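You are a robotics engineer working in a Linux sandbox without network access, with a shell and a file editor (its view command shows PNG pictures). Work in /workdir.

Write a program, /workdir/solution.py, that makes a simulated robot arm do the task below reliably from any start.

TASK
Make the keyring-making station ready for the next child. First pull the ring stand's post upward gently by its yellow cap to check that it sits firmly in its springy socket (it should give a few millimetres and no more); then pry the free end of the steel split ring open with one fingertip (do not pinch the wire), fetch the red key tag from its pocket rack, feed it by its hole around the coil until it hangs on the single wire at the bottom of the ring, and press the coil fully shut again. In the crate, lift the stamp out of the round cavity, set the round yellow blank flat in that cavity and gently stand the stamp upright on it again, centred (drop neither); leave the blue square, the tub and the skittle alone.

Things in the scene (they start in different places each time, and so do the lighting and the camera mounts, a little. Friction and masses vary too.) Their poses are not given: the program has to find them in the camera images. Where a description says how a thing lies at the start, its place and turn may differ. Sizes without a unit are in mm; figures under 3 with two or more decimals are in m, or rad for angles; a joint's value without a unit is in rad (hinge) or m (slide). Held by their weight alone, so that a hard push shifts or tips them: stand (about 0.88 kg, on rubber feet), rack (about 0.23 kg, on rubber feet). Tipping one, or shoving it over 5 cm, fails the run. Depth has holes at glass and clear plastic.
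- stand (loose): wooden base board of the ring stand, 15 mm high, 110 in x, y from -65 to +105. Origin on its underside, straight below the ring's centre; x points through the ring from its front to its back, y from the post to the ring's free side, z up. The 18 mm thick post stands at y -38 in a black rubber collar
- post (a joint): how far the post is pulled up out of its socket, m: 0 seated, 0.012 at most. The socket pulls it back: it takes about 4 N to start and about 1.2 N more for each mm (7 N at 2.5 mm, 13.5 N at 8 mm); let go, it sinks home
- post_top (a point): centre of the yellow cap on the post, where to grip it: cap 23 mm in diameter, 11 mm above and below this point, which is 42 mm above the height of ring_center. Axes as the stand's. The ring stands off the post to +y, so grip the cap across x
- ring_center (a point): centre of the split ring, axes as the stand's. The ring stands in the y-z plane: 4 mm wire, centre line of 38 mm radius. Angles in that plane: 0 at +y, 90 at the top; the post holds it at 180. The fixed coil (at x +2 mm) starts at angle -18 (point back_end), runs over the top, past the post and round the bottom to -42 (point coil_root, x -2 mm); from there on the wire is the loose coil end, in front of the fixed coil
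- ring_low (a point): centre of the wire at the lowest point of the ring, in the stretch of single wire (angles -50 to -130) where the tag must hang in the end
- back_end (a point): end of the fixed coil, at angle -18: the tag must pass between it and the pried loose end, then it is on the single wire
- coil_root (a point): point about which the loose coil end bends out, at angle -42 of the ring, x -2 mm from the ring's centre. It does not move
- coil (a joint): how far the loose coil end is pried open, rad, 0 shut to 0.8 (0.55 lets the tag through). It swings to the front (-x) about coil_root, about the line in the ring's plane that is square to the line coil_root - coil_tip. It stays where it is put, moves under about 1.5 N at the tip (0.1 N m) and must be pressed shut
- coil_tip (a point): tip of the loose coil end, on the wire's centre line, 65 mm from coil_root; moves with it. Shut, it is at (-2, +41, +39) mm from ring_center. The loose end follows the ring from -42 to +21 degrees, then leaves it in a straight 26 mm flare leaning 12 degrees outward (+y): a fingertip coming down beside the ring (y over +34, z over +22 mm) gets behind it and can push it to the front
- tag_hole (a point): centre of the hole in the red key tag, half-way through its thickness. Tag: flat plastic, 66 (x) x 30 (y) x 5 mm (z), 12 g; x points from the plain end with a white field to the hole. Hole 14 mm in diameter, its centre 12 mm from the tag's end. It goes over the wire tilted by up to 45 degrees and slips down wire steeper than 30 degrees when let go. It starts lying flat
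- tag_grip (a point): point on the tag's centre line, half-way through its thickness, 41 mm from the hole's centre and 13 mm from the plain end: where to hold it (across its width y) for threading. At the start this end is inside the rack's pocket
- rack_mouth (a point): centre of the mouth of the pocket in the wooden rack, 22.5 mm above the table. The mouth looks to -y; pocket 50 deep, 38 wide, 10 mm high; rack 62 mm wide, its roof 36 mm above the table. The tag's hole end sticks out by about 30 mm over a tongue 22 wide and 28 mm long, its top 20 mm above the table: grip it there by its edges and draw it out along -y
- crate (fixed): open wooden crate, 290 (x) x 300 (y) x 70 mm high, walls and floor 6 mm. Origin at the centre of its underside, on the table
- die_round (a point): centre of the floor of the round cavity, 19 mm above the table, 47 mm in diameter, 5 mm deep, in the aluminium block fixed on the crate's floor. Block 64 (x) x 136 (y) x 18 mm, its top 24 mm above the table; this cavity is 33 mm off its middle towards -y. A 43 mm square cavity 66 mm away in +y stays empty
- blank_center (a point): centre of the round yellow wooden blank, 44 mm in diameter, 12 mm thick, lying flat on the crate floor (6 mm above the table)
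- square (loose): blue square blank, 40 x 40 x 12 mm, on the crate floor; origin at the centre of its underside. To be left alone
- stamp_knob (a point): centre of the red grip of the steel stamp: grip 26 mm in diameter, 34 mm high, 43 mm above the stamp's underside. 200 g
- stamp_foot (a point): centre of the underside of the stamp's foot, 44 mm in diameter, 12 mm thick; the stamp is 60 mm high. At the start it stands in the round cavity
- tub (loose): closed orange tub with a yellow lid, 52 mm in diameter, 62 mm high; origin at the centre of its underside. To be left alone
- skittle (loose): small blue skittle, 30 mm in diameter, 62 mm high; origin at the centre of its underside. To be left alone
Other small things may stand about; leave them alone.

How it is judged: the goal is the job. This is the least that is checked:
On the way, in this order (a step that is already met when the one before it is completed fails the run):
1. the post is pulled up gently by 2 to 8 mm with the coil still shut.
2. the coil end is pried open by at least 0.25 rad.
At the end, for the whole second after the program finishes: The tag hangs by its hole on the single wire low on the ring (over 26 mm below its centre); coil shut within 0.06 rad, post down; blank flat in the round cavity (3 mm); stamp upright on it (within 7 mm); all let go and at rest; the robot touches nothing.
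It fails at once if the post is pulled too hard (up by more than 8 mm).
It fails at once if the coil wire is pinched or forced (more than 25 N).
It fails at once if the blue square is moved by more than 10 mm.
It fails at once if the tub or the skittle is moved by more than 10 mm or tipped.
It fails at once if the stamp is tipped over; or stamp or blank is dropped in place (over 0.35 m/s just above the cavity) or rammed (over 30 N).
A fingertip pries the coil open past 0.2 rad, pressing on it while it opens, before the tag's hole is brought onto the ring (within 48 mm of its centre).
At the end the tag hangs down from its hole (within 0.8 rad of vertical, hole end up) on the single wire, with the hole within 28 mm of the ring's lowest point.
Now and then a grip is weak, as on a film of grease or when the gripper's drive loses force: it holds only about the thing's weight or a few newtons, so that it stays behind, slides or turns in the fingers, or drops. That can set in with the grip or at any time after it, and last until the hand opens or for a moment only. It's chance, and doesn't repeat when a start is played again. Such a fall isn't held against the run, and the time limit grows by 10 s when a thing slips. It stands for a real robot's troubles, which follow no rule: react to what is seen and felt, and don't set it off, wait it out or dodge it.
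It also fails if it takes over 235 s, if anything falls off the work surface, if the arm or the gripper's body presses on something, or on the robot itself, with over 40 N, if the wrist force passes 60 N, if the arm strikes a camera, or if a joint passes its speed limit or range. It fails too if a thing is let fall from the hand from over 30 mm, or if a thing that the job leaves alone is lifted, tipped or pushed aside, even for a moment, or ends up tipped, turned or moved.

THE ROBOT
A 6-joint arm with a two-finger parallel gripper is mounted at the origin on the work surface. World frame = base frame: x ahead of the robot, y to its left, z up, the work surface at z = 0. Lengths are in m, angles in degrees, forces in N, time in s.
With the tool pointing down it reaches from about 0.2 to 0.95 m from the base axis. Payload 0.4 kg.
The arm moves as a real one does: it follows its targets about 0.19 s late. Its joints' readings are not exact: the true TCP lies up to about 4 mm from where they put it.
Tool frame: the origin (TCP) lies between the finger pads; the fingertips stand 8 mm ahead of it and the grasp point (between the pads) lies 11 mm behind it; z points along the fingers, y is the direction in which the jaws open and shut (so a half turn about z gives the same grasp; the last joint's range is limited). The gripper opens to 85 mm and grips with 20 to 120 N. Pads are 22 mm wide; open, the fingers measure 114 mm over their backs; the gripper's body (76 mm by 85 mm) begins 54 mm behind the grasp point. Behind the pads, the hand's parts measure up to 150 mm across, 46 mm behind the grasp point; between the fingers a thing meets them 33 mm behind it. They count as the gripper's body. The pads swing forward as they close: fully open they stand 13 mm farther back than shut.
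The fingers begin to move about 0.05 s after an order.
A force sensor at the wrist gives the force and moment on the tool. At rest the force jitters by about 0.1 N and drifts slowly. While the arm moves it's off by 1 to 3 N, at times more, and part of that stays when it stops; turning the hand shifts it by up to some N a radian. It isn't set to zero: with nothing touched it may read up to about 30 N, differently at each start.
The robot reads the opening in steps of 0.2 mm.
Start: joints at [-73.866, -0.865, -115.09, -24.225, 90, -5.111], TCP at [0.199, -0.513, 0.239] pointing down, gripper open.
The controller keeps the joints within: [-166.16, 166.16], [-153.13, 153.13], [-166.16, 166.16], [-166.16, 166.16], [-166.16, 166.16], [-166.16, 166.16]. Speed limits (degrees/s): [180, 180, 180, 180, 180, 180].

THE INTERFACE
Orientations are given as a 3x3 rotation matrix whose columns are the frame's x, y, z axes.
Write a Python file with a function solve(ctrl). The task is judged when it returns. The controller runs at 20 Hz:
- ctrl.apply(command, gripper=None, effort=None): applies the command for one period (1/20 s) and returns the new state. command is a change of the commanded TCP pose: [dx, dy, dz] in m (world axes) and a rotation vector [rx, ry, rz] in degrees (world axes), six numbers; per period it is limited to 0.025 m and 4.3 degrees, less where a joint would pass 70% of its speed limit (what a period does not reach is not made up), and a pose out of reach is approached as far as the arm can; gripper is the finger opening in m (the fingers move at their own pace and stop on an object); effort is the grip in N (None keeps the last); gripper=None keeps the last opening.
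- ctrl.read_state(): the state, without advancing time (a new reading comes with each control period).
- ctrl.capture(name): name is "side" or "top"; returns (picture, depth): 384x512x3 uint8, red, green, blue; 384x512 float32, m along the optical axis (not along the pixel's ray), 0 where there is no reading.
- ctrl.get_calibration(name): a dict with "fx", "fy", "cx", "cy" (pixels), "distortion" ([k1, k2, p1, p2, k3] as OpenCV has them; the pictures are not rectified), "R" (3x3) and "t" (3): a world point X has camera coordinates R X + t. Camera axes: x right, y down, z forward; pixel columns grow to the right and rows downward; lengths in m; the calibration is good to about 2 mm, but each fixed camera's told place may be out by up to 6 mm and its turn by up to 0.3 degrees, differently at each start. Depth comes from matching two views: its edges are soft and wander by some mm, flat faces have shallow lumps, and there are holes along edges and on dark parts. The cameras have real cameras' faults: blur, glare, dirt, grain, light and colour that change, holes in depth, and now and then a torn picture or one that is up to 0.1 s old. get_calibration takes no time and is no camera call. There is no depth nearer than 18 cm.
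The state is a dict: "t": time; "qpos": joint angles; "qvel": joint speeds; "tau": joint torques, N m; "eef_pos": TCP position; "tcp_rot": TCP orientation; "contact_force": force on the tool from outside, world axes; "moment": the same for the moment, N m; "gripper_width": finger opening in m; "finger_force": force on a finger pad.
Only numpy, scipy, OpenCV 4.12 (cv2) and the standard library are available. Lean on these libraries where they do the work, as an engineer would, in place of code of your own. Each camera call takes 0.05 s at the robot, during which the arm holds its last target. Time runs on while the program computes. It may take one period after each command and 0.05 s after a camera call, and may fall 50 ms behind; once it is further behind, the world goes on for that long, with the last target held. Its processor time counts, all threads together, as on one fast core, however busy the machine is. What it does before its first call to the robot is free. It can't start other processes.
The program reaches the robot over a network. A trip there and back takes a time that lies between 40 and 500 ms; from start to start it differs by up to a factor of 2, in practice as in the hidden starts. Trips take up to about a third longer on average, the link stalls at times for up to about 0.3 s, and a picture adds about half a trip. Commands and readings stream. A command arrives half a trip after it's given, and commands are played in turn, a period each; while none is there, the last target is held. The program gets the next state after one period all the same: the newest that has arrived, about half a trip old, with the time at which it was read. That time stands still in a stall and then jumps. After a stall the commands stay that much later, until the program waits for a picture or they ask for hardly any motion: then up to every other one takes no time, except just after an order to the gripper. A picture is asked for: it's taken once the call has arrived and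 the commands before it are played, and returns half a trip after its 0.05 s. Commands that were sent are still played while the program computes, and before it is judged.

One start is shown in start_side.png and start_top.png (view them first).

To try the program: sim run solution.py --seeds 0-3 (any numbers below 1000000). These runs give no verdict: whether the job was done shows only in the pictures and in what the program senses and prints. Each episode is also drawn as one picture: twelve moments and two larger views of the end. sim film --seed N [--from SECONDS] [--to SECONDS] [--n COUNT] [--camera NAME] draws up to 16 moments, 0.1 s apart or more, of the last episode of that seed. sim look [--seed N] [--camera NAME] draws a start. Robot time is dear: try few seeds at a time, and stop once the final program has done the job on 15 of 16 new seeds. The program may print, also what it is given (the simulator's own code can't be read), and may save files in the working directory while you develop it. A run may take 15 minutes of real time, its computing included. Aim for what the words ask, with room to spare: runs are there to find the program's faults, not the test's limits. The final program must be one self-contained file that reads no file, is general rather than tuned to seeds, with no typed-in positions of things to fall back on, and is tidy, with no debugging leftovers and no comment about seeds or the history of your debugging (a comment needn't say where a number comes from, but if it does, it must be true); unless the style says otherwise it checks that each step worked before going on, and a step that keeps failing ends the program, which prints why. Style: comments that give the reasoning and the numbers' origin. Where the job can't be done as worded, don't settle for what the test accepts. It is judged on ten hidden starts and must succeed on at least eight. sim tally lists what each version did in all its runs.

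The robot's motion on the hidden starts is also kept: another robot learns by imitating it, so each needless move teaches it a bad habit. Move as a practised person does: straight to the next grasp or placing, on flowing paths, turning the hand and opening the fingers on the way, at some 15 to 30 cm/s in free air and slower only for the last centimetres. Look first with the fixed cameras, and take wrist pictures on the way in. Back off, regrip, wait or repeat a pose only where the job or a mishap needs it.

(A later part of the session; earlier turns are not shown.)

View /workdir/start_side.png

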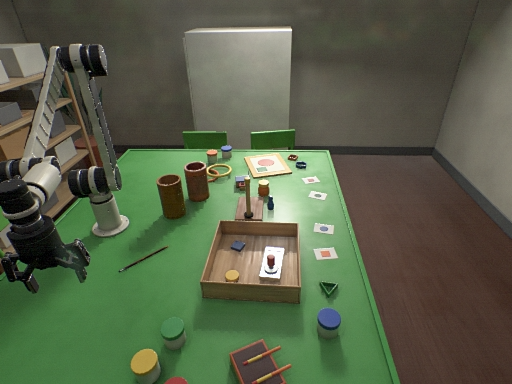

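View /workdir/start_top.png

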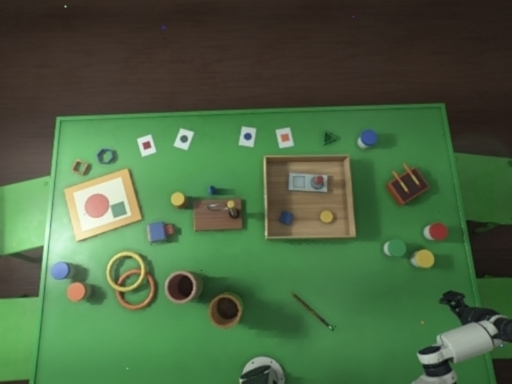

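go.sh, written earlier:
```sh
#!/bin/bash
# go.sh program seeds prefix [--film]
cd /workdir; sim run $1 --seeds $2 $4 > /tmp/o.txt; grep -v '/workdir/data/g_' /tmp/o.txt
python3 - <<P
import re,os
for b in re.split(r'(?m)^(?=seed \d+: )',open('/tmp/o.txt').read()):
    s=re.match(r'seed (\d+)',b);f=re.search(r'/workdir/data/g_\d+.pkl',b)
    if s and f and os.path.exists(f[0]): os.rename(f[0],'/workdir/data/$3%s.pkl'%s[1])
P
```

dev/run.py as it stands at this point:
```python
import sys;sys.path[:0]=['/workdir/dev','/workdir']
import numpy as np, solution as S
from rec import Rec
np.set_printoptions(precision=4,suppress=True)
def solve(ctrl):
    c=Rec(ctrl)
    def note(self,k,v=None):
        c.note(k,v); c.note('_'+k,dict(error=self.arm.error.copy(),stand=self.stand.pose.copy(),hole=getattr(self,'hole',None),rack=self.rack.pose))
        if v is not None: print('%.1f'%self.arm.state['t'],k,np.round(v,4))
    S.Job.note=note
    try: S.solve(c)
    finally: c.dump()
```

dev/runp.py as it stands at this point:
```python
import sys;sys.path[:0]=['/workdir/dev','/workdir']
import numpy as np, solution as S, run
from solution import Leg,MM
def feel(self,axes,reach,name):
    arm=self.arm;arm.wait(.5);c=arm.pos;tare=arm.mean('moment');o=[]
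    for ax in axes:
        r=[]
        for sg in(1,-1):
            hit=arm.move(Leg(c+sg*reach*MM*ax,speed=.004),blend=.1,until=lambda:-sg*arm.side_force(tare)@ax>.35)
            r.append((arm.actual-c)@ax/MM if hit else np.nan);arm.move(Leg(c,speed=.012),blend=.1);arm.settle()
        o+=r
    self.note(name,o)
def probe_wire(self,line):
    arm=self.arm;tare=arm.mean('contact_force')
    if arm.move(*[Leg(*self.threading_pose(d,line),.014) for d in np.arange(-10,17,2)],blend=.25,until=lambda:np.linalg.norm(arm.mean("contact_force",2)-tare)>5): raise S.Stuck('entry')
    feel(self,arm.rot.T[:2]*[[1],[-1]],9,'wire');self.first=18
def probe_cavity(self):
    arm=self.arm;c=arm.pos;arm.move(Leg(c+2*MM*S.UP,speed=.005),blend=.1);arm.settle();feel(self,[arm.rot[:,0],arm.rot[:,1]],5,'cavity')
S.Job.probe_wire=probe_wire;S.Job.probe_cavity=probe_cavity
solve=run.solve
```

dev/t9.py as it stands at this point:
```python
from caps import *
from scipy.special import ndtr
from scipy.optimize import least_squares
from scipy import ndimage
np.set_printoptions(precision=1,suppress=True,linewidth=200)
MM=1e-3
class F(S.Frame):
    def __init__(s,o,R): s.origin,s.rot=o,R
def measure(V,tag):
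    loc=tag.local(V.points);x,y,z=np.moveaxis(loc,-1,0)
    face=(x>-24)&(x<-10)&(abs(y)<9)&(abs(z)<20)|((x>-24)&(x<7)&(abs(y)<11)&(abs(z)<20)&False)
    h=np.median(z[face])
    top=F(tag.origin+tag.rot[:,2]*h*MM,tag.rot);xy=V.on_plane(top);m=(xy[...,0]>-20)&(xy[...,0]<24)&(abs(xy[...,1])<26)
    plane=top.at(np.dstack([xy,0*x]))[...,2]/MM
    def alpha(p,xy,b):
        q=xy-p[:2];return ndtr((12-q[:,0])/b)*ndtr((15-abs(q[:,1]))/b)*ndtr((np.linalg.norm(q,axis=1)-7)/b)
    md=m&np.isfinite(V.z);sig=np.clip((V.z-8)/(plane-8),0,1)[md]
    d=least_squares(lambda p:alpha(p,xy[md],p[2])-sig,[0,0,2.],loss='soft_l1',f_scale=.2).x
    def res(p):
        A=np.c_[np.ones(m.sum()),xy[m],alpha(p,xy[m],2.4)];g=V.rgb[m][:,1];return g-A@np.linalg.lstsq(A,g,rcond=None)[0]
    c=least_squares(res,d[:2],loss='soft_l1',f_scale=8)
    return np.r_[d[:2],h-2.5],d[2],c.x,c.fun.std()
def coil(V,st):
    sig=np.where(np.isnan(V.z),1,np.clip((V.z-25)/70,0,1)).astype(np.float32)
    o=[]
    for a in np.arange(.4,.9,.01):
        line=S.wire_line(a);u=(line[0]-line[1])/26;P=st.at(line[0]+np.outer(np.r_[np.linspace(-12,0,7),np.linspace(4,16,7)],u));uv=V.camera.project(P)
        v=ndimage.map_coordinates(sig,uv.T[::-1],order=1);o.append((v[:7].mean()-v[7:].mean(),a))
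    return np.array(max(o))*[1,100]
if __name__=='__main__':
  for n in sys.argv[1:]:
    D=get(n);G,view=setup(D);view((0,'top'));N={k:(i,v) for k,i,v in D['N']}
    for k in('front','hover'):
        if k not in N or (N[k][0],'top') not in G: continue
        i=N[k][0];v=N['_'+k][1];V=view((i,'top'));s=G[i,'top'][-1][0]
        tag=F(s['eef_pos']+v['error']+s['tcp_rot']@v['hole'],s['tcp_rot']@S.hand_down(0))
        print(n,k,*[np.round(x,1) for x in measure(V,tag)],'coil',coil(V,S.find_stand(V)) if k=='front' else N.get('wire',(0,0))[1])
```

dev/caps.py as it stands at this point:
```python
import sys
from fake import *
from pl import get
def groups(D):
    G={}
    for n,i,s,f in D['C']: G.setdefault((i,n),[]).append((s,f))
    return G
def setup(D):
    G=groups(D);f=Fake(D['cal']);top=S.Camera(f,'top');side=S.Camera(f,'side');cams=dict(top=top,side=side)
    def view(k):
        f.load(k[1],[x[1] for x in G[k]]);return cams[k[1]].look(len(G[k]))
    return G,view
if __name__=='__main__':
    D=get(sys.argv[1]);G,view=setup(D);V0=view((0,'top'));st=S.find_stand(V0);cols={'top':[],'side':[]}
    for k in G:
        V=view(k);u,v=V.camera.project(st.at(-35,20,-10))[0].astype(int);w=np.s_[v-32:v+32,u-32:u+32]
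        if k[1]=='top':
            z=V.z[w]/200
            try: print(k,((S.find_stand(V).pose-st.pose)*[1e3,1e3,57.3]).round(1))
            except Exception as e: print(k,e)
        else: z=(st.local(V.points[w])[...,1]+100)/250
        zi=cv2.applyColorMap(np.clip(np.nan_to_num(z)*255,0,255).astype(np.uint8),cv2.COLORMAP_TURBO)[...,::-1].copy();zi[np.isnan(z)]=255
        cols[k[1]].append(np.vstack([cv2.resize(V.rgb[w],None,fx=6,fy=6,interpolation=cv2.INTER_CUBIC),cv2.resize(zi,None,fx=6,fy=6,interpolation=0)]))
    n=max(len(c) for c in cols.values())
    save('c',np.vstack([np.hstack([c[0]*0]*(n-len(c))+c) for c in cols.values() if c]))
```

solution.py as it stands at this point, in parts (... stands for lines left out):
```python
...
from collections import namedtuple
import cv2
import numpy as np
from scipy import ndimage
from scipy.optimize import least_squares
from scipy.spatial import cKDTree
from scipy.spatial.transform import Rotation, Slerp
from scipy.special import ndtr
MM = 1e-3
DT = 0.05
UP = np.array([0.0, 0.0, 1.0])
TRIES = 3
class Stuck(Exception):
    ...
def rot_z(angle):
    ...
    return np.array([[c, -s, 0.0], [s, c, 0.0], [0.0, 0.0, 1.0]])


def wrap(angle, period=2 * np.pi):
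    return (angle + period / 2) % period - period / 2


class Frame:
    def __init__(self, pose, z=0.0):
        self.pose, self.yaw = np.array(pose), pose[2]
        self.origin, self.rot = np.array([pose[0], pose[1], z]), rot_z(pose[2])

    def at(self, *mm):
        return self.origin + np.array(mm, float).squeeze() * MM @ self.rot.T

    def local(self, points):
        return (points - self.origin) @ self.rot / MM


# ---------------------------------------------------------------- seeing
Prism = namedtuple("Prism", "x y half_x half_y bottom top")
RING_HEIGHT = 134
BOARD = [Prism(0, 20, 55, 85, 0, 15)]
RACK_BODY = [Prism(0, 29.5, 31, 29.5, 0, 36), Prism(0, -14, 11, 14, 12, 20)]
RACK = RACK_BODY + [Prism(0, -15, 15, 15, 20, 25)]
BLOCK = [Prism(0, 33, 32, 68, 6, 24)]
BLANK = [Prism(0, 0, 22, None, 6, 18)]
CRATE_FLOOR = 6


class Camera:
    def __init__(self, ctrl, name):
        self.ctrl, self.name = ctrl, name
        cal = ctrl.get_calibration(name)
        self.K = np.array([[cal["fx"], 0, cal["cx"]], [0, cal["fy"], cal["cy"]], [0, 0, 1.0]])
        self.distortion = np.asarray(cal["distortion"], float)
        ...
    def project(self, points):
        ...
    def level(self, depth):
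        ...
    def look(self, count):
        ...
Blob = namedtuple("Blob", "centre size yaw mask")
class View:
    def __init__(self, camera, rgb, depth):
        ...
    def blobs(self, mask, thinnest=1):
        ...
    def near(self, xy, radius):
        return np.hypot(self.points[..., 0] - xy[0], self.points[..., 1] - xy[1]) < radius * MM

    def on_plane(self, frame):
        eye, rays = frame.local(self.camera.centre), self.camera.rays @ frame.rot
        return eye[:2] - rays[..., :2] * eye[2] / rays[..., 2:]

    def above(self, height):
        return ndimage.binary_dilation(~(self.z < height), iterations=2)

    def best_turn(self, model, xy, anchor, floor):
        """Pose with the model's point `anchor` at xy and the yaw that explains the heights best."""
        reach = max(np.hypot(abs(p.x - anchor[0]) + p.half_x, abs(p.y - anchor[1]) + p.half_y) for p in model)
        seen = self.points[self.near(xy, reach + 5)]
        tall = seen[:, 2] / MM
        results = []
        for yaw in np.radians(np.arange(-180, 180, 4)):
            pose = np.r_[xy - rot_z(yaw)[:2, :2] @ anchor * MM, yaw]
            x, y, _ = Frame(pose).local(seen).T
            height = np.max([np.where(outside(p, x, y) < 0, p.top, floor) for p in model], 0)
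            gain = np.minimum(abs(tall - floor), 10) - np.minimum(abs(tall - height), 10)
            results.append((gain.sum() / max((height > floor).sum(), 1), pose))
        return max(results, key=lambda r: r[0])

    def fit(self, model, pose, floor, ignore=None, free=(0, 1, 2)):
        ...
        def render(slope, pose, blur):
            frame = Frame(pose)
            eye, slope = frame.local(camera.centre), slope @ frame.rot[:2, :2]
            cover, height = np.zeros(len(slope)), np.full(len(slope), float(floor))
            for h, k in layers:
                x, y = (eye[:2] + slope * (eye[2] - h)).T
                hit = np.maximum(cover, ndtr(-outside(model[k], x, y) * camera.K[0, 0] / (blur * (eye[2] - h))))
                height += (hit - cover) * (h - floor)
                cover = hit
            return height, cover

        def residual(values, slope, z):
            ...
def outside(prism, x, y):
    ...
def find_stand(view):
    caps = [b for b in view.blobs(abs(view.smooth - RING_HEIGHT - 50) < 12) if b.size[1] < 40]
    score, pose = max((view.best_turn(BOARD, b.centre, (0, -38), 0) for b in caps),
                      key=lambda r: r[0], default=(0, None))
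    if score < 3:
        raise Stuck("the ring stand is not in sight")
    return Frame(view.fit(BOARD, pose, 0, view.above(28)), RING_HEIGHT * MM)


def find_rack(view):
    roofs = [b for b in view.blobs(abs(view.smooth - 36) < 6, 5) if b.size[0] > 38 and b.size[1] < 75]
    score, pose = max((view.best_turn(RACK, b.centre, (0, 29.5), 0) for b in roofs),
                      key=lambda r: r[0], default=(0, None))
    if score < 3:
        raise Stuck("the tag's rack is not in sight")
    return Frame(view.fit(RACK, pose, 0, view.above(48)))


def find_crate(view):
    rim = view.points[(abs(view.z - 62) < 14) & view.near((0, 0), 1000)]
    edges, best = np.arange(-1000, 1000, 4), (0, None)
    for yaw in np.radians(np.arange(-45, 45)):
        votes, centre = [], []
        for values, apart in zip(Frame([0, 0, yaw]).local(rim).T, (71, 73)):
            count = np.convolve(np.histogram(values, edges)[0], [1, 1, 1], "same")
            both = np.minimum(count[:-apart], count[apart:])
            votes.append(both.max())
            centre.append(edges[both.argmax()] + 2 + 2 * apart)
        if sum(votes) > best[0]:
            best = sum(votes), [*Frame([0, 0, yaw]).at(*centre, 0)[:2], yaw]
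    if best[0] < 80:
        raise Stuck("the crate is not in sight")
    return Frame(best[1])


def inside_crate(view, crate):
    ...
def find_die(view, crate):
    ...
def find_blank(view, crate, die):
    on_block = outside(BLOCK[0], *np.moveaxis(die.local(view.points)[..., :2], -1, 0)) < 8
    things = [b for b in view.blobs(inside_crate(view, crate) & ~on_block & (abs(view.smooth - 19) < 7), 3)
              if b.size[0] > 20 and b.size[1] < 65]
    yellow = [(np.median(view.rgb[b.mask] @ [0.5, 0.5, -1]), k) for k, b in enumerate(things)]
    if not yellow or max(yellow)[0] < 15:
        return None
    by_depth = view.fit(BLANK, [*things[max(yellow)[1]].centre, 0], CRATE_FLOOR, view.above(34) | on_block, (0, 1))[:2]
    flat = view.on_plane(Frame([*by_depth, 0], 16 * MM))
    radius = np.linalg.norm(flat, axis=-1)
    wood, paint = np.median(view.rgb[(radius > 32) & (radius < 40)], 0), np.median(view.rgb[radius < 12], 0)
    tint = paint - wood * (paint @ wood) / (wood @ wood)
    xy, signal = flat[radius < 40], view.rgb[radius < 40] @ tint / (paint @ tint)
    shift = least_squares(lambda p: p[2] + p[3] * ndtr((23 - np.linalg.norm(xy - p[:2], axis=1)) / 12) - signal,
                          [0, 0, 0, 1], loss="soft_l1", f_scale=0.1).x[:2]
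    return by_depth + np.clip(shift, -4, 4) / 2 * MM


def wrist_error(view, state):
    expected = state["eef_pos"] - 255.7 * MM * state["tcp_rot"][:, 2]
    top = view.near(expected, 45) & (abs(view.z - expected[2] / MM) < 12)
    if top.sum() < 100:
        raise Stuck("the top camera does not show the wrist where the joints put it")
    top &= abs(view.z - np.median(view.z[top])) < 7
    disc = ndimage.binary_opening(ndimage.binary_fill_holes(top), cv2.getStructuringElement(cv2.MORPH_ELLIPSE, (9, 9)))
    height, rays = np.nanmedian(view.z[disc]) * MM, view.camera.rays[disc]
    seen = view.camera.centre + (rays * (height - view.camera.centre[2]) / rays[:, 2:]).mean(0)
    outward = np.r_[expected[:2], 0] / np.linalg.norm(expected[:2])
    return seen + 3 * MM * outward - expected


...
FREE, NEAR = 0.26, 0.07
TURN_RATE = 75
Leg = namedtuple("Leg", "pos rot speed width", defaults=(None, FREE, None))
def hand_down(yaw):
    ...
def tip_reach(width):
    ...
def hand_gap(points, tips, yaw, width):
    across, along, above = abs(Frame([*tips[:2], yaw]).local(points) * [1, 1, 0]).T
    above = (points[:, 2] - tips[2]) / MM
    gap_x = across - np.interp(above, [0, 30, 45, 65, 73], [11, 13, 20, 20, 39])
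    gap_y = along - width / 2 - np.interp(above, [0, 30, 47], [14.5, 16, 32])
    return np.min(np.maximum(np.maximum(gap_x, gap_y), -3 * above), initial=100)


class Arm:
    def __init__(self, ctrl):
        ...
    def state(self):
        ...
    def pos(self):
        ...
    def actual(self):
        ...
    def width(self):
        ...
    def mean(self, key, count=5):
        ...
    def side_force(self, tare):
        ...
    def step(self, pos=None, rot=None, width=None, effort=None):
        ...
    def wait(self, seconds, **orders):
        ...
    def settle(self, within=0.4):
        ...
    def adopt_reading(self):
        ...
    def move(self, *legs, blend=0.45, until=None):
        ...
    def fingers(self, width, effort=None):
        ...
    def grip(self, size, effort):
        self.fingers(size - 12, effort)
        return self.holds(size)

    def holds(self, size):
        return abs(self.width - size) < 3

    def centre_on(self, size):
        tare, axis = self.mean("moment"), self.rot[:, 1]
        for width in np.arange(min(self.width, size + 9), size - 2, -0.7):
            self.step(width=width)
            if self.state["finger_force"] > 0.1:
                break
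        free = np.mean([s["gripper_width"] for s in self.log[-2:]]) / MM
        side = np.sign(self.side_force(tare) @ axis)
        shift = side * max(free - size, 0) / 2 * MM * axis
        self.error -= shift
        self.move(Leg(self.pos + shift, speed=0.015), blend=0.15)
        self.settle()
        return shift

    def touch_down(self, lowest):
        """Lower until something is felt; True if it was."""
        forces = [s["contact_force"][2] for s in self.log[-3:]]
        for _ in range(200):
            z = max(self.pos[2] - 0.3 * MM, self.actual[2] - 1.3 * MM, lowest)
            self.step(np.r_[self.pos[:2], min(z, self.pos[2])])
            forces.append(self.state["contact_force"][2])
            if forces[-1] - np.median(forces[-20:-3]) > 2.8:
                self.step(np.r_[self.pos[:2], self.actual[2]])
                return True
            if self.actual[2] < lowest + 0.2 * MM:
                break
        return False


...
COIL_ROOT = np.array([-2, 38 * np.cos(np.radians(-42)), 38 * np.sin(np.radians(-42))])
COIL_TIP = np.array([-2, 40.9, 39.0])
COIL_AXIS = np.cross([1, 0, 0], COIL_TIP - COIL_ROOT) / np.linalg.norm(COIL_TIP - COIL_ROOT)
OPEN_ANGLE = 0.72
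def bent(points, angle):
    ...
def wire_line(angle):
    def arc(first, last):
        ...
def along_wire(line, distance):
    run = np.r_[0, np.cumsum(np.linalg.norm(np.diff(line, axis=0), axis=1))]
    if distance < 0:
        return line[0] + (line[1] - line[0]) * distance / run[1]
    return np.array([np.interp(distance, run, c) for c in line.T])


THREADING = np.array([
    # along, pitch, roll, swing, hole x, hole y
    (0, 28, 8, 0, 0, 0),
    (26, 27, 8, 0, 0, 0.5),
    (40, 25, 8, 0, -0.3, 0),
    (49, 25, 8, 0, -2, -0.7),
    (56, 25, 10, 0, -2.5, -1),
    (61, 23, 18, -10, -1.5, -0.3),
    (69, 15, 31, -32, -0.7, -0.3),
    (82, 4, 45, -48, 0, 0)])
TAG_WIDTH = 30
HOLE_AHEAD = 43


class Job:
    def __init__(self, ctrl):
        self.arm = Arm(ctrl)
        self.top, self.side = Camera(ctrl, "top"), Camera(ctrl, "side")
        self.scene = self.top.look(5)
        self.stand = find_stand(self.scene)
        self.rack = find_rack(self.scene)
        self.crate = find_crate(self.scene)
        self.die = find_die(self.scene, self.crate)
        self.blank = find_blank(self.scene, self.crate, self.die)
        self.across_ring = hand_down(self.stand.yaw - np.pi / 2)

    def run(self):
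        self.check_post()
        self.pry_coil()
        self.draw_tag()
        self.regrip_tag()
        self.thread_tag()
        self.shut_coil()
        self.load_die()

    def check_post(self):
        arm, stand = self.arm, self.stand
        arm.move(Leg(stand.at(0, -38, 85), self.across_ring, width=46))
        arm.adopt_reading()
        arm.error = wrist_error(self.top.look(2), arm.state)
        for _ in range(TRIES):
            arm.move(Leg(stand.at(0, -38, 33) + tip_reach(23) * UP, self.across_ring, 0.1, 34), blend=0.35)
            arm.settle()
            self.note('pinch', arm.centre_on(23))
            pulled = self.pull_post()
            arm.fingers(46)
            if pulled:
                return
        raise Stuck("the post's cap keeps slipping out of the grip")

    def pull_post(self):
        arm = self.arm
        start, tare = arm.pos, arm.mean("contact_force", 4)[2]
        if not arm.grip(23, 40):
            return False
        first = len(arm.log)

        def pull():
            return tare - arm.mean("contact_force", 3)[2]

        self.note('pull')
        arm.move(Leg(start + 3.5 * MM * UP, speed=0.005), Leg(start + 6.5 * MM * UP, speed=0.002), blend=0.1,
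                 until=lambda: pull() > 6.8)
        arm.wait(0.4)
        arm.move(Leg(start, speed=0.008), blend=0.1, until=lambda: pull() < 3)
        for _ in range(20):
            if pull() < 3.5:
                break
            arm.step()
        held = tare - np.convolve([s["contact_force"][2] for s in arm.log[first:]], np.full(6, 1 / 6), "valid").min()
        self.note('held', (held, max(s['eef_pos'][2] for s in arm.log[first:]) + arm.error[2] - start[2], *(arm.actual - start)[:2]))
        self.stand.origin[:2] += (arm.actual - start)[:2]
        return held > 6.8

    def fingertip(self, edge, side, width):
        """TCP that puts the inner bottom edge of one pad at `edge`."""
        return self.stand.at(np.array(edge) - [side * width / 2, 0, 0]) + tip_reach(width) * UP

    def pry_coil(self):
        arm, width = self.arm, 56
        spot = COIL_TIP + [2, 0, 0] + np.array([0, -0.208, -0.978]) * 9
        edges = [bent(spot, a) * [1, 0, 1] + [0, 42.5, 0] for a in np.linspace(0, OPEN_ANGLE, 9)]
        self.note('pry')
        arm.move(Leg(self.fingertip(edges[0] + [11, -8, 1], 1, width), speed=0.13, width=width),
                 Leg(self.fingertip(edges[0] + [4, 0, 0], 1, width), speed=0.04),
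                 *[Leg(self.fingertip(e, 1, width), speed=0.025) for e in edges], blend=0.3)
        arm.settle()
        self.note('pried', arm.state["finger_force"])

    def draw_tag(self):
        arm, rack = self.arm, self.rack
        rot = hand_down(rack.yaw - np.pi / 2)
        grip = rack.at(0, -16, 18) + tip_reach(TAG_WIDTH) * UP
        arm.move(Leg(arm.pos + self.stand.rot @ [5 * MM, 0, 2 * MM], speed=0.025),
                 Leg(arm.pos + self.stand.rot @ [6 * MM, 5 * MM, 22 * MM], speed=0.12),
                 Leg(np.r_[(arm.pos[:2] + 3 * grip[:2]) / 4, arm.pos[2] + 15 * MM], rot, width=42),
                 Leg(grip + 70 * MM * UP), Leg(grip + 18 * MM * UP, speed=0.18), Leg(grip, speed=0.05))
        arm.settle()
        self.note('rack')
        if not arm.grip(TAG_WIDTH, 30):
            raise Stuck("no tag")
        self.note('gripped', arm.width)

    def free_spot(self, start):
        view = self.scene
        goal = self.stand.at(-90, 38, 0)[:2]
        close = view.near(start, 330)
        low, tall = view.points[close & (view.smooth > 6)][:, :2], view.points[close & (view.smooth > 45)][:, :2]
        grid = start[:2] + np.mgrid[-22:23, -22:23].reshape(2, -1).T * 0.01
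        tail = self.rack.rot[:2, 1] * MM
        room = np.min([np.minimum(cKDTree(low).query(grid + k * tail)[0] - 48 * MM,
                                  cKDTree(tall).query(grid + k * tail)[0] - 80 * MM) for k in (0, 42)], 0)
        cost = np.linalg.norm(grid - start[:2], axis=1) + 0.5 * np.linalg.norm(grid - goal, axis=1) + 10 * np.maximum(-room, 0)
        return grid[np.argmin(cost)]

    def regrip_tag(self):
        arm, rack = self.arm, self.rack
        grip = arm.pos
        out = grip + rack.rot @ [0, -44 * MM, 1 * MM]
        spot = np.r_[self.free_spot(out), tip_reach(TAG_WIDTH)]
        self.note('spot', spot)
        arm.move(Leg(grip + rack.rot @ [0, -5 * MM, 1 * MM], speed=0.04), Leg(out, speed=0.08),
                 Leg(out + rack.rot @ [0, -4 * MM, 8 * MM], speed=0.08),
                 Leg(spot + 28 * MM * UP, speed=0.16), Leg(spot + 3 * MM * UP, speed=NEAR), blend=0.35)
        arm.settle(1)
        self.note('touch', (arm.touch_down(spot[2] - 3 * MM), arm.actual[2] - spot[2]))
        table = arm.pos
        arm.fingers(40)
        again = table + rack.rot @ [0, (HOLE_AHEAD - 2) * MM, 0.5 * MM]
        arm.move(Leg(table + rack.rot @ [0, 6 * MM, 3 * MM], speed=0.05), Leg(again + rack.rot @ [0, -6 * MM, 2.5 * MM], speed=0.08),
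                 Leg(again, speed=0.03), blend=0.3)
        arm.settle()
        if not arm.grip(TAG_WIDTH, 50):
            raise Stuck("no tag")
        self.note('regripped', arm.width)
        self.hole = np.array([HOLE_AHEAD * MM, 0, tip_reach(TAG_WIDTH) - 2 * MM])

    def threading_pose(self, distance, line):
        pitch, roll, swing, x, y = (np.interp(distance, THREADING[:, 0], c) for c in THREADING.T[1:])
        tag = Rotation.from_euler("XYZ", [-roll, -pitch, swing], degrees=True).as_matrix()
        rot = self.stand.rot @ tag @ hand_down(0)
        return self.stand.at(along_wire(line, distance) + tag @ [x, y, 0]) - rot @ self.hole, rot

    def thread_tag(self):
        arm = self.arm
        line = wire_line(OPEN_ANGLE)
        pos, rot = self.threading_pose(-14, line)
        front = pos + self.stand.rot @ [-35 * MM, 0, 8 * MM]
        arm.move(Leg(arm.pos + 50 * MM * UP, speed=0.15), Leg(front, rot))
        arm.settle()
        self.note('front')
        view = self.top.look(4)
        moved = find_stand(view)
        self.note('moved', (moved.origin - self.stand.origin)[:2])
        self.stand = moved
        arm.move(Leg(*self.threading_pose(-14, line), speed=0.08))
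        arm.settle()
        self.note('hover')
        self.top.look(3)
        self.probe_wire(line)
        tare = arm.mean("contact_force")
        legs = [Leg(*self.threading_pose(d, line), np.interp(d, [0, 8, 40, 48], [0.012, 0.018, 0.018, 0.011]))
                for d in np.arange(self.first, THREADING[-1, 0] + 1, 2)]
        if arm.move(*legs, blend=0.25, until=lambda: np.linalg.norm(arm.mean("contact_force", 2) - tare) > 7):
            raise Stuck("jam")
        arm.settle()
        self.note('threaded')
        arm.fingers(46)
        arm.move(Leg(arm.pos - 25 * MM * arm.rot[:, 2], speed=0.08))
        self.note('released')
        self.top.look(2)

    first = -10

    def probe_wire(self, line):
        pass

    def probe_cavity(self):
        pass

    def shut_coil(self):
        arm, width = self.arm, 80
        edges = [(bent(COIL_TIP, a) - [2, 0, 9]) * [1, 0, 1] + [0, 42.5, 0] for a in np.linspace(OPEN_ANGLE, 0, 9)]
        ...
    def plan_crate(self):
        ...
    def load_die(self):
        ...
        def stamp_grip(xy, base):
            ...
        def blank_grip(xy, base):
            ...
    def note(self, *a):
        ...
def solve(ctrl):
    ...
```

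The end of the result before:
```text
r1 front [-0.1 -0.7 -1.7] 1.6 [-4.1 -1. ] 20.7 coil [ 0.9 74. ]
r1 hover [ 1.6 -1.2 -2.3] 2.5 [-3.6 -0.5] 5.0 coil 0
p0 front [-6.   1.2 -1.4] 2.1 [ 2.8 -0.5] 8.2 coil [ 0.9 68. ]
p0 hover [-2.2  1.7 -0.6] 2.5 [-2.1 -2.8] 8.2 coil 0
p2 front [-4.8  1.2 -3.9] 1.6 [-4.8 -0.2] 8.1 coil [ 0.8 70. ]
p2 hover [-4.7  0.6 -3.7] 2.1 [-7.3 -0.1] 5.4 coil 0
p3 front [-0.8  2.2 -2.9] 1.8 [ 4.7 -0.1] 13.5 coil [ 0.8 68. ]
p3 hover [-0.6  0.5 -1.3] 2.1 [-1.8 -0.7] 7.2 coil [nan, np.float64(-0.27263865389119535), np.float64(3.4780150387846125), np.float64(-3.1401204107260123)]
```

```bash
cd /workdir/dev; cat > t10.py <<'E'
from t9 import *
cols=[]
for n in sys.argv[1:]:
    D=get(n);G,view=setup(D);view((0,'top'));N={k:(i,v) for k,i,v in D['N']}
    for k in('front','hover'):
        if k not in N or (N[k][0],'top') not in G: continue
        i=N[k][0];v=N['_'+k][1];V=view((i,'top'));s=G[i,'top'][-1][0]
        tag=F(s['eef_pos']+v['error']+s['tcp_rot']@v['hole'],s['tcp_rot']@S.hand_down(0))
        a=np.linspace(0,6.3,30);O=[tag.at(np.array([[-54,-15,2.5],[12,-15,2.5],[12,15,2.5],[-54,15,2.5]])),tag.at(np.c_[7*np.cos(a),7*np.sin(a),0*a+2.5])]
        u,w=V.camera.project(tag.origin)[0].astype(int);W=np.s_[w-10:w+16,u-10:u+10];z=V.z[W]/200
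        zi=cv2.applyColorMap(np.clip(np.nan_to_num(z)*255,0,255).astype(np.uint8),cv2.COLORMAP_TURBO)[...,::-1].copy();zi[np.isnan(z)]=255
        Y=V.rgb[W]@[.299,.587,.114];Y=(Y-Y.min())/np.ptp(Y)*255;C=V.rgb[W]@[1,-1,0];C=(C-C.min())/np.ptp(C)*255
        ims=[cv2.resize(np.ascontiguousarray(x).astype(np.uint8),None,fx=12,fy=12,interpolation=0) for x in(V.rgb[W],np.dstack([Y]*3),np.dstack([C]*3),zi)]
        for im in ims: cv2.polylines(im,[((V.camera.project(o)-[u-10,w-10]+.5)*12).astype(np.int32) for o in O],True,(0,120,255),1)
        cols.append(np.vstack(ims))
save('c',np.hstack(cols))
E
python3 -W ignore t10.py r1 p0 p2 p3
```

View /workdir/pics/c.png

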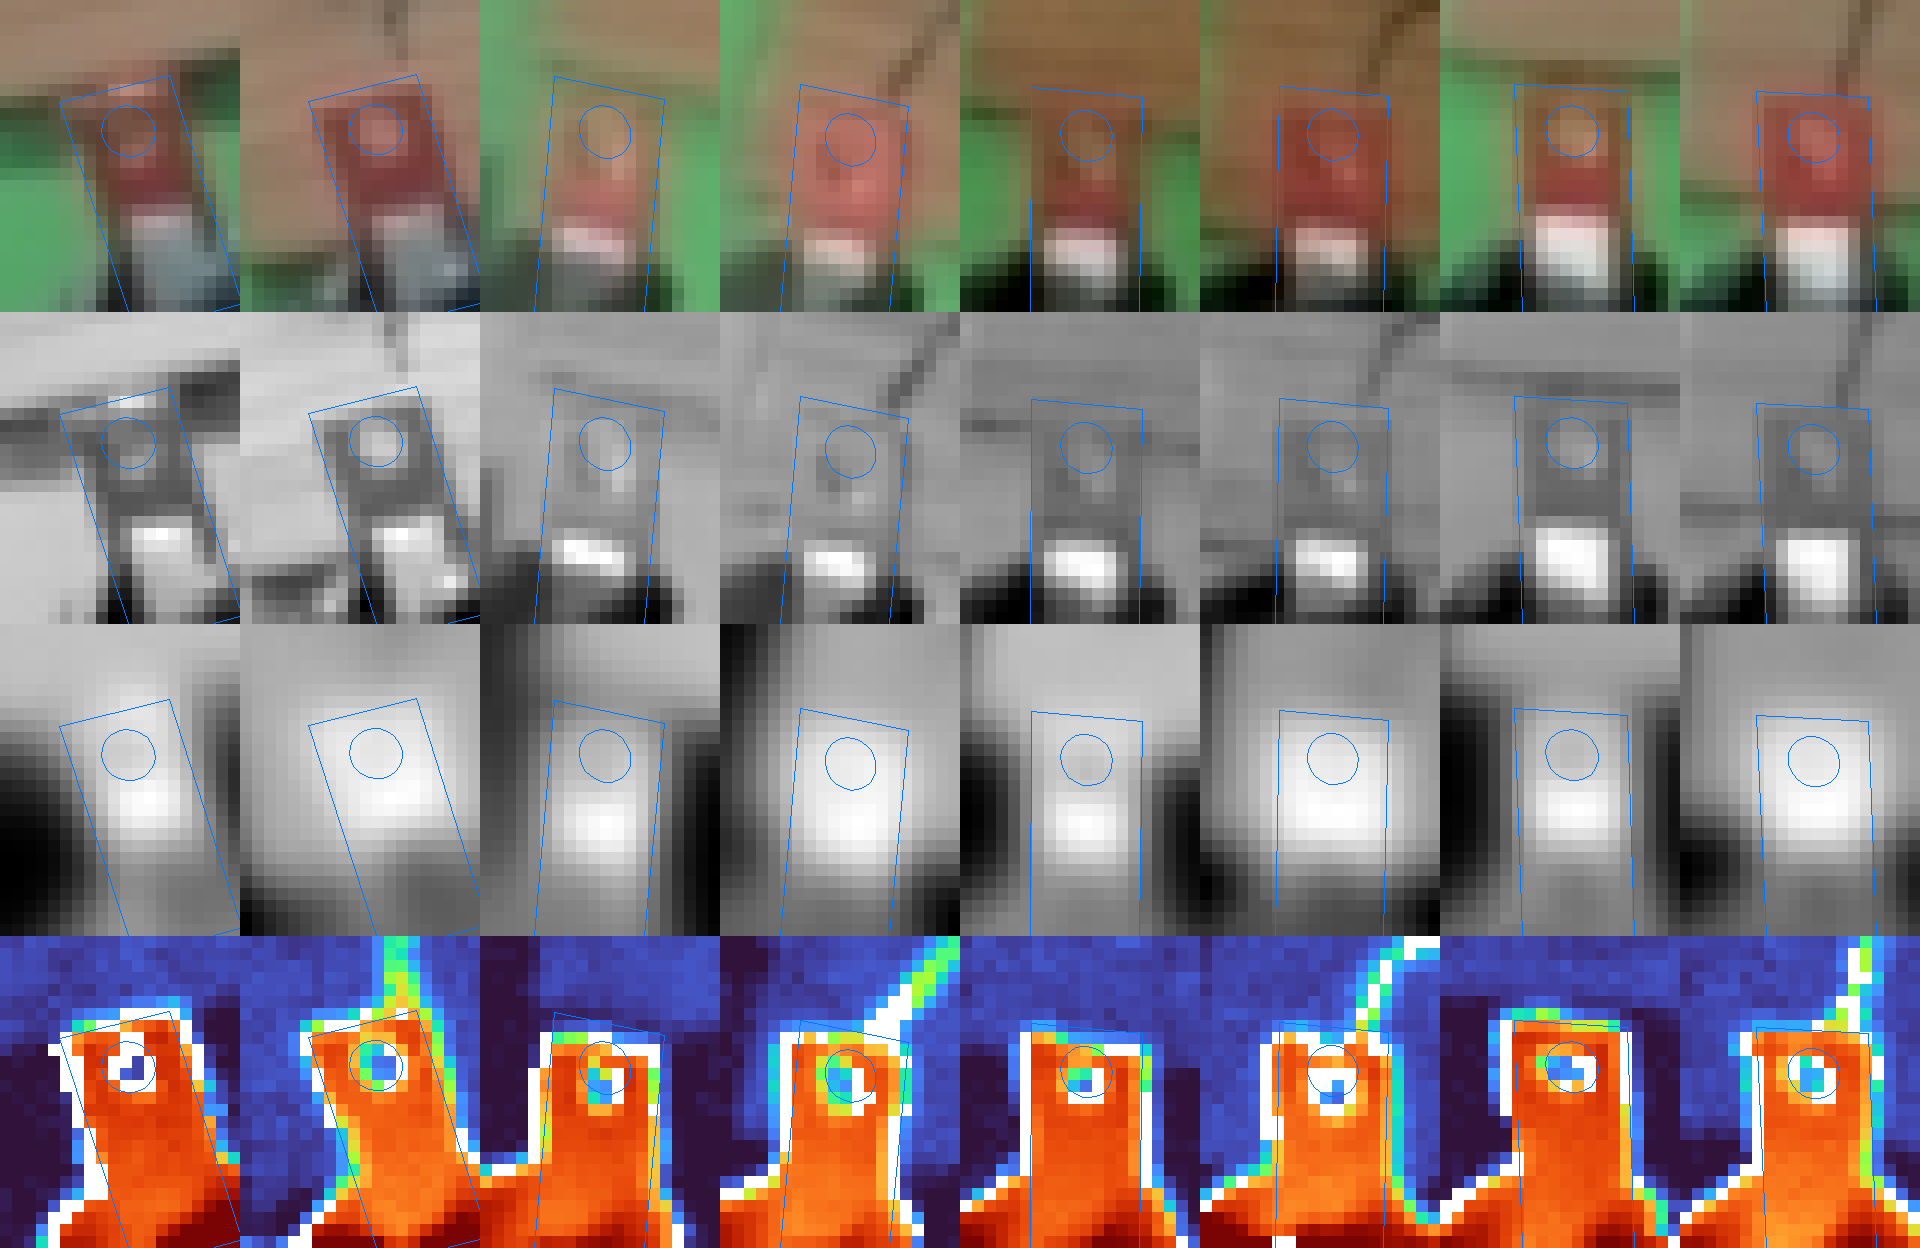

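```bash
cd /workdir; python3 - <<'E'
s=open('solution.py').read()
def rep(a,b,new):
    global s
    i=s.index(a);j=s.index(b,i) if b else len(s);s=s[:i]+new+s[j:]
def sub(a,b):
    global s
    assert s.count(a)==1,(a,s.count(a));s=s.replace(a,b)
rep('class Frame:','    def at(','''class Frame:
    def __init__(self, origin, rot):
        self.origin, self.rot = np.array(origin, float), rot
        self.yaw = np.arctan2(rot[1, 0], rot[0, 0])

    @classmethod
    def level(cls, pose, height=0):
        return cls([pose[0], pose[1], height * MM], rot_z(pose[2]))

''')
s=s.replace('Frame(pose)','Frame.level(pose)').replace('Frame(view.fit','Frame.level(view.fit').replace('RING_HEIGHT * MM)','RING_HEIGHT)').replace('Frame([0, 0, yaw])','Frame.level([0, 0, yaw])').replace('Frame(best[1])','Frame.level(best[1])').replace('Frame([*by_depth, 0], 16 * MM)','Frame.level([*by_depth, 0], 16)').replace('Frame([*tips[:2], yaw])','Frame.level([*tips[:2], yaw])')
sub('''def wrist_error(''','''def tag_offset(view, tag):
    """Where the held tag's hole is seen, in mm in the frame `tag` in which it was expected."""
    x, y, z = np.moveaxis(tag.local(view.points), -1, 0)
    face = (x > -27) & (x < -11) & (abs(y) < 9) & (abs(z) < 15)
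    if face.sum() < 10:
        return None
    height = np.median(z[face]) - 2.5
    top = Frame(tag.at(0, 0, 2.5 + height), tag.rot)
    flat = view.on_plane(top)
    use = (flat[..., 0] > -20) & (flat[..., 0] < 26) & (abs(flat[..., 1]) < 26) & np.isfinite(view.z)
    xy, covered = flat[use], np.clip((view.z[use] - 8) / (top.origin[2] / MM - 8), 0, 1)

    def misfit(shift):
        q = (xy - shift).T
        return ndtr((12 - q[0]) / 2) * ndtr((15 - abs(q[1])) / 2) * ndtr((np.hypot(*q) - 7) / 2) - covered

    start = min(([d, 0.0] for d in range(-14, 15, 2)), key=lambda shift: abs(misfit(shift)).sum())
    along, across = least_squares(misfit, start, loss="soft_l1", f_scale=0.2).x
    xs = along - WHITE_FIELD + np.arange(-6, 6.01, 0.25)
    grid = np.array([(a, b, 0) for a in xs for b in np.linspace(-6, 6, 5)])
    light = view.sample(view.rgb @ [0.3, 0.59, 0.11], top.at(grid)).reshape(len(xs), -1).mean(1)
    step = ndimage.gaussian_filter1d(-np.gradient(light, xs), 4)
    print('   tag', np.round([along, across, height, xs[step.argmax()] + WHITE_FIELD, step.max()], 1))
    if step.max() > 6 and 0 < step.argmax() < len(xs) - 1:
        along = xs[step.argmax()] + WHITE_FIELD
    return np.array([along, across, height])


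def coil_angle(view, stand):
    raised = np.where(np.isnan(view.z), 1, np.clip((view.z - 25) / 70, 0, 1))
    results = []
    for angle in np.arange(0.3, 0.86, 0.01):
        line = wire_line(angle)
        seen = view.sample(raised, stand.at([along_wire(line, d) for d in (0, 4, 8, 12, -4, -8, -12, -16)]))
        results.append((seen[:4].mean() - seen[4:].mean(), angle))
    contrast, angle = max(results)
    return angle if contrast > 0.35 else None


def wrist_error(''')
sub('CRATE_FLOOR = 6\n','CRATE_FLOOR = 6\nWHITE_FIELD = 24\n')
sub('''    def above(self, height):''','''    def sample(self, picture, points):
        return ndimage.map_coordinates(picture, self.camera.project(points).T[::-1], order=1)

    def above(self, height):''')
rep('    def centre_on','    def touch_down','''    def centre_on(self, size):
        tare, axis = self.mean("moment"), self.rot[:, 1]
        for width in np.arange(min(self.width, size + 9), size - 2, -0.7):
            self.step(width=width)
            if self.state["finger_force"] > 0.1:
                break
        free = np.mean([s["gripper_width"] for s in self.log[-2:]]) / MM
        side = np.clip(self.side_force(tare) @ axis / max(self.state["finger_force"], 0.1), -1, 1)
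        shift = side * max(free - size, 0) / 2 * MM * axis
        self.error -= shift
        self.move(Leg(self.pos + shift, speed=0.015, width=size + 1.5), blend=0.15)
        self.settle()
        return shift

''')
sub('''            self.note('pinch', arm.centre_on(23))
            pulled = self.pull_post()''','''            pulled = self.pull_post()''')
sub('''        start, tare = arm.pos, arm.mean("contact_force", 4)[2]
''','''        arm.wait(0.15)
        tare = arm.mean("contact_force", 4)[2]
        self.note('pinch', arm.centre_on(23))
        start = arm.pos
''')
sub('''        arm.move(Leg(start + 3.5 * MM * UP, speed=0.005), Leg(start + 6.5 * MM * UP, speed=0.002), blend=0.1,
                 until=lambda: pull() > 6.8)
        arm.wait(0.4)
''','''        arm.move(Leg(start + 4.5 * MM * UP, speed=0.006), Leg(start + 7 * MM * UP, speed=0.0015), blend=0.1,
                 until=lambda: pull() > 7.2)
        arm.wait(0.25)
''')
sub("arm.actual[2] - spot[2]))","arm.actual[2] - spot[2], arm.state['eef_pos'][2]))")
rep("        self.stand = moved\n","        arm.settle()\n        self.note('threaded')","""        self.stand = moved
        offset = tag_offset(view, Frame(arm.actual + rot @ self.hole, rot @ hand_down(0)))
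        self.note('coil', coil_angle(view, self.stand))
        self.hole[0] += offset[0] * MM
        self.relief = np.zeros(3)
        self.tare = arm.mean("moment", 3), arm.mean("contact_force", 3)
        arm.move(Leg(*self.threading_pose(-18, line), speed=0.06), Leg(*self.threading_pose(-8, line), speed=0.02), blend=0.35)
        self.feed(line, -8, THREADING[-1, 0])
""")
sub("""    first = -10

    def probe_wire(self, line):
        pass
""","""    def feed(self, line, distance, end):
        arm = self.arm
        while distance < end:
            push = np.linalg.norm(arm.mean("contact_force", 2) - self.tare[1])
            side = arm.side_force(self.tare[0]) if distance < STEADY_UNTIL + 2 else np.zeros(3)
            speed = np.interp(distance, [0, 8, 42, 50, 62], [12, 20, 20, 10, 12])
            if np.linalg.norm(side) > 0.4:
                self.relief += side / np.linalg.norm(side) * 4 * MM * DT
                speed /= 2
            if push > 7:
                raise Stuck("jam")
            distance = min(distance + speed * DT, end)
            pos, rot = self.threading_pose(distance, line)
            arm.step(pos + self.relief, rot)
        self.note('relief', self.relief @ self.stand.rot)
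""")
rep("    (0, 28, 8","TAG_WIDTH","""    (0, 26, 8, 0, 0, 0),
    (26, 26, 8, 0, 0, 0.5),
    (40, 26, 8, 0, -0.3, 0),
    (49, 26, 8, 0, -2, -0.7),
    (56, 26, 8, 0, -2.5, -1),
    (61, 23, 18, -10, -1.5, -0.3),
    (69, 15, 31, -32, -0.7, -0.3),
    (82, 4, 45, -48, 0, 0)])
STEADY_UNTIL = 56
""")
sub("HOLE_AHEAD = 43","HOLE_AHEAD = 44")
sub("(HOLE_AHEAD - 2) * MM","HOLE_AHEAD * MM")
sub("self.stand.at(along_wire(line, distance) + tag @ [x, y, 0])","self.stand.at(along_wire(line, distance) + tag @ [x + 3, y, 0])")
open('solution.py','w').write(s)
s=open('dev/run.py').read()
s=s.replace("stand=self.stand.pose.copy()","stand=np.r_[self.stand.origin[:2],self.stand.yaw]").replace("hole=getattr(self,'hole',None),rack=self.rack.pose","hole=np.array(getattr(self,'hole',0)),rack=np.r_[self.rack.origin[:2],self.rack.yaw]")
open('dev/run.py','w').write(s)
s=open('dev/runp.py').read()
rep('def probe_wire','def probe_cavity','''feed=S.Job.feed
def probe_wire(self,line,a,b):
    arm=self.arm
    feed(self,line,a,10);feel(self,arm.rot.T[:2]*[[1],[-1]],9,'wire10')
    feed(self,line,10,41);feel(self,arm.rot.T[:2]*[[1],[-1]],9,'wire41')
    feed(self,line,41,b)
''')
s=s.replace('S.Job.probe_wire=','S.Job.feed=')
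open('dev/runp.py','w').write(s)
E
cd dev; sed -i 's/^class F(S.Frame):/F=S.Frame\nclass FF:/' t9.py; sed -i 's/((S.find_stand(V).pose-st.pose)\*\[1e3,1e3,57.3\]).round(1)/((S.find_stand(V).origin-st.origin)*1e3).round(1)/' caps.py
python3 -W ignore - <<'E'
from t9 import *
for n in('r1','p0','p2','p3'):
    D=get(n);G,view=setup(D);view((0,'top'));N={k:(i,v) for k,i,v in D['N']}
    print(n,'touch reading',D['L'][N['touch'][0]-1]['eef_pos'][2]*1e3)
    for k in('front','hover'):
        i=N[k][0];v=N['_'+k][1];V=view((i,'top'));s=G[i,'top'][-1][0]
        S.tag_offset(V,F(s['eef_pos']+v['error']+s['tcp_rot']@v['hole'],s['tcp_rot']@S.hand_down(0)))
E
cd ..; dev/go.sh dev/runp.py 0,2,4,5 p
```

```text
r1 touch reading 5.694809280928734
   tag [ 0.3 -0.8 -1.7  0.  11.2]
   tag [ 1.7 -1.4 -1.6 -0.1 10.8]
p0 touch reading 5.682177290058118
   tag [-6.2  1.3 -1.8 -3.4 10.3]
   tag [-2.3  1.6 -0.7 -3.3 11.2]
p2 touch reading 5.501941081793906
   tag [-4.8  1.1 -3.5 -4.8 15.4]
   tag [-4.6  0.2 -2.6 -2.8 14.3]
p3 touch reading 5.787217311223558
   tag [-0.5  2.1 -2.4 -0.7 17.4]
   tag [-0.6  0.5 -1.3 -1.3 20.6]
seed 0: ran (106.62 s, 0.49 s of it while the program computed)
  peaks (forces smoothed over 0.04 s; joint_speed as a share of its limit): {'wrist_N': 13.16, 'joint_speed': 0.4}
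  printed:
    7.9 pinch [-0.0003  0.0001  0.    ]
    11.2 held [ 7.5437  0.0058  0.0011 -0.0022]
    14.7 pried 0.9677
    17.5 gripped 28.779
    17.5 spot [0.4774 0.1972 0.0075]
    20.7 touch [1.     0.0003 0.0057]
    22.7 regripped 27.825
    25.1 moved [-0.0004 -0.0014]
       tag [-4.2  1.2 -2.2 -3.  15.1]
    25.1 coil 0.63
    28.6 relief [0. 0. 0.]
    40.1 wire10 [ 5.3574 -3.9412  4.8532 -5.6637]
    41.7 relief [0. 0. 0.]
    54.0 wire41 [ 5.1732 -4.3121  4.1327 -6.0419]
    57.4 relief [0. 0. 0.]
    63.6 pressed 1.7891
    63.6 plan [-95.3102   8.9185 -90.5125 -69.6643  56.1685]
    67.7 wrist [-0.0019 -0.     -0.0006]
    69.7 pinch2 [ 0.0017 -0.0002 -0.    ]
    70.0 stamp 24.804
    81.5 cavity [ 2.4245 -1.0044  1.4756 -1.4882]
    85.6 parked [1.     0.0004]
    88.6 blank 41.976
    94.3 seat [1.     0.0001]
    97.1 stamp2 24.645
    102.0 stood [1. 0.]
seed 2: ran (103.67 s, 0.47 s of it while the program computed)
  peaks (forces smoothed over 0.04 s; joint_speed as a share of its limit): {'wrist_N': 11.7, 'joint_speed': 0.46}
  printed:
    7.5 pinch [ 0.0002 -0.     -0.    ]
    10.9 held [ 7.5829  0.0058  0.0011 -0.0026]
    14.3 pried 0.9999
    17.3 gripped 28.779
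    17.3 spot [0.5243 0.193  0.0075]
    20.2 touch [1.     0.0009 0.0055]
    22.3 regripped 27.825
    25.3 moved [-0.0006 -0.0013]
       tag [-2.8  1.2 -3.4 -2.  18.8]
    25.3 coil 0.69
    28.8 relief [0. 0. 0.]
    40.3 wire10 [ 4.7159 -4.7343  5.2813 -5.1626]
    41.9 relief [0. 0. 0.]
    53.9 wire41 [ 4.597  -4.7739  5.0047 -5.4538]
    57.2 relief [0. 0. 0.]
    63.6 pressed 1.6936
    63.6 plan [-93.8758  10.4679 -93.824   25.1512 -82.4241]
    67.3 wrist [-0.0008  0.0012 -0.0001]
    69.2 pinch2 [ 0.0016 -0.0001 -0.    ]
    69.5 stamp 24.804
    79.2 cavity [ 2.1135 -1.2029  1.7442 -1.4933]
    83.9 parked [ 1.     -0.0001]
    87.0 blank 42.135
    92.0 seat [1.     0.0001]
    95.2 stamp2 24.645
    99.2 stood [1.     0.0004]
seed 4: ran (108.33 s, 0.43 s of it while the program computed)
  peaks (forces smoothed over 0.04 s; joint_speed as a share of its limit): {'wrist_N': 11.61, 'joint_speed': 0.4}
  printed:
    8.3 pinch [-0.0008  0.0002 -0.    ]
    11.6 held [ 7.7757  0.0057  0.0011 -0.0018]
    15.0 pried 0.9799
    17.8 gripped 28.938
    17.8 spot [0.4652 0.1673 0.0075]
    20.8 touch [1.     0.0001 0.0057]
    22.8 regripped 27.825
    25.4 moved [-0.0004 -0.0013]
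       tag [ 1.4  1.1 -2.8  1.4 15.5]
    25.4 coil 0.69
    28.6 relief [0. 0. 0.]
    40.3 wire10 [ 5.7607 -3.6653  5.1855 -5.1243]
    41.9 relief [0. 0. 0.]
    53.5 wire41 [ 5.376  -4.0855  4.6132 -5.744 ]
    56.9 relief [0. 0. 0.]
    62.9 pressed 1.7939
    62.9 plan [ -90.3968   15.3779 -108.1863   14.6886  -68.4917]
    66.7 wrist [-0.001   0.0001 -0.0008]
    67.9 pinch2 [-0.0002  0.      0.    ]
    68.2 stamp 24.645
    78.5 cavity [ 1.3839 -1.8019  1.5032 -1.6086]
    82.8 parked [ 1. -0.]
    86.0 blank 41.976
    89.9 seat [1.     0.0036]
    93.5 seat [1.     0.0045]
    97.3 seat [1.     0.0001]
    100.2 stamp2 24.645
    104.1 stood [1.     0.0002]
seed 5: ran (101.61 s, 0.43 s of it while the program computed)
  peaks (forces smoothed over 0.04 s; joint_speed as a share of its limit): {'wrist_N': 12.42, 'joint_speed': 0.45}
  printed:
    8.0 pinch [-0.0019  0.0002 -0.    ]
    11.3 held [ 7.7563  0.0062  0.0014 -0.0031]
    14.8 pried 0.9601
    17.7 gripped 28.779
    17.7 spot [0.4676 0.1912 0.0075]
    20.9 touch [ 1.     -0.0002  0.0057]
    22.8 regripped 27.825
    26.0 moved [-0.0008 -0.0021]
       tag [ 0.  -1.3 -0.2 -0.7 17.6]
    29.2 relief [0. 0. 0.]
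    40.5 wire10 [ 7.1057 -1.8975  6.4175 -2.4029]
    42.1 relief [0. 0. 0.]
    54.0 wire41 [ 6.9643 -2.4921  5.6826 -3.677 ]
    57.4 relief [0. 0. 0.]
    63.4 pressed 0.8405
    63.4 plan [ -92.7457   21.5972 -110.2292    1.7525  -69.7487]
    67.0 wrist [-0.0022  0.0008 -0.0013]
    69.0 pinch2 [ 0.0019 -0.0001 -0.    ]
    69.3 stamp 24.645
    78.5 cavity [ 2.187  -1.093   1.6688 -1.4562]
    82.4 parked [ 1. -0.]
    85.6 blank 41.976
    90.8 seat [ 1. -0.]
    93.6 stamp2 24.645
    97.3 stood [1.     0.0003]
seed 0 drawn, picture: /workdir/pics/film_27_0.png
seed 2 drawn, picture: /workdir/pics/film_27_2.png
seed 4 drawn, picture: /workdir/pics/film_27_4.png
seed 5 drawn, picture: /workdir/pics/film_27_5.png
4 run
```

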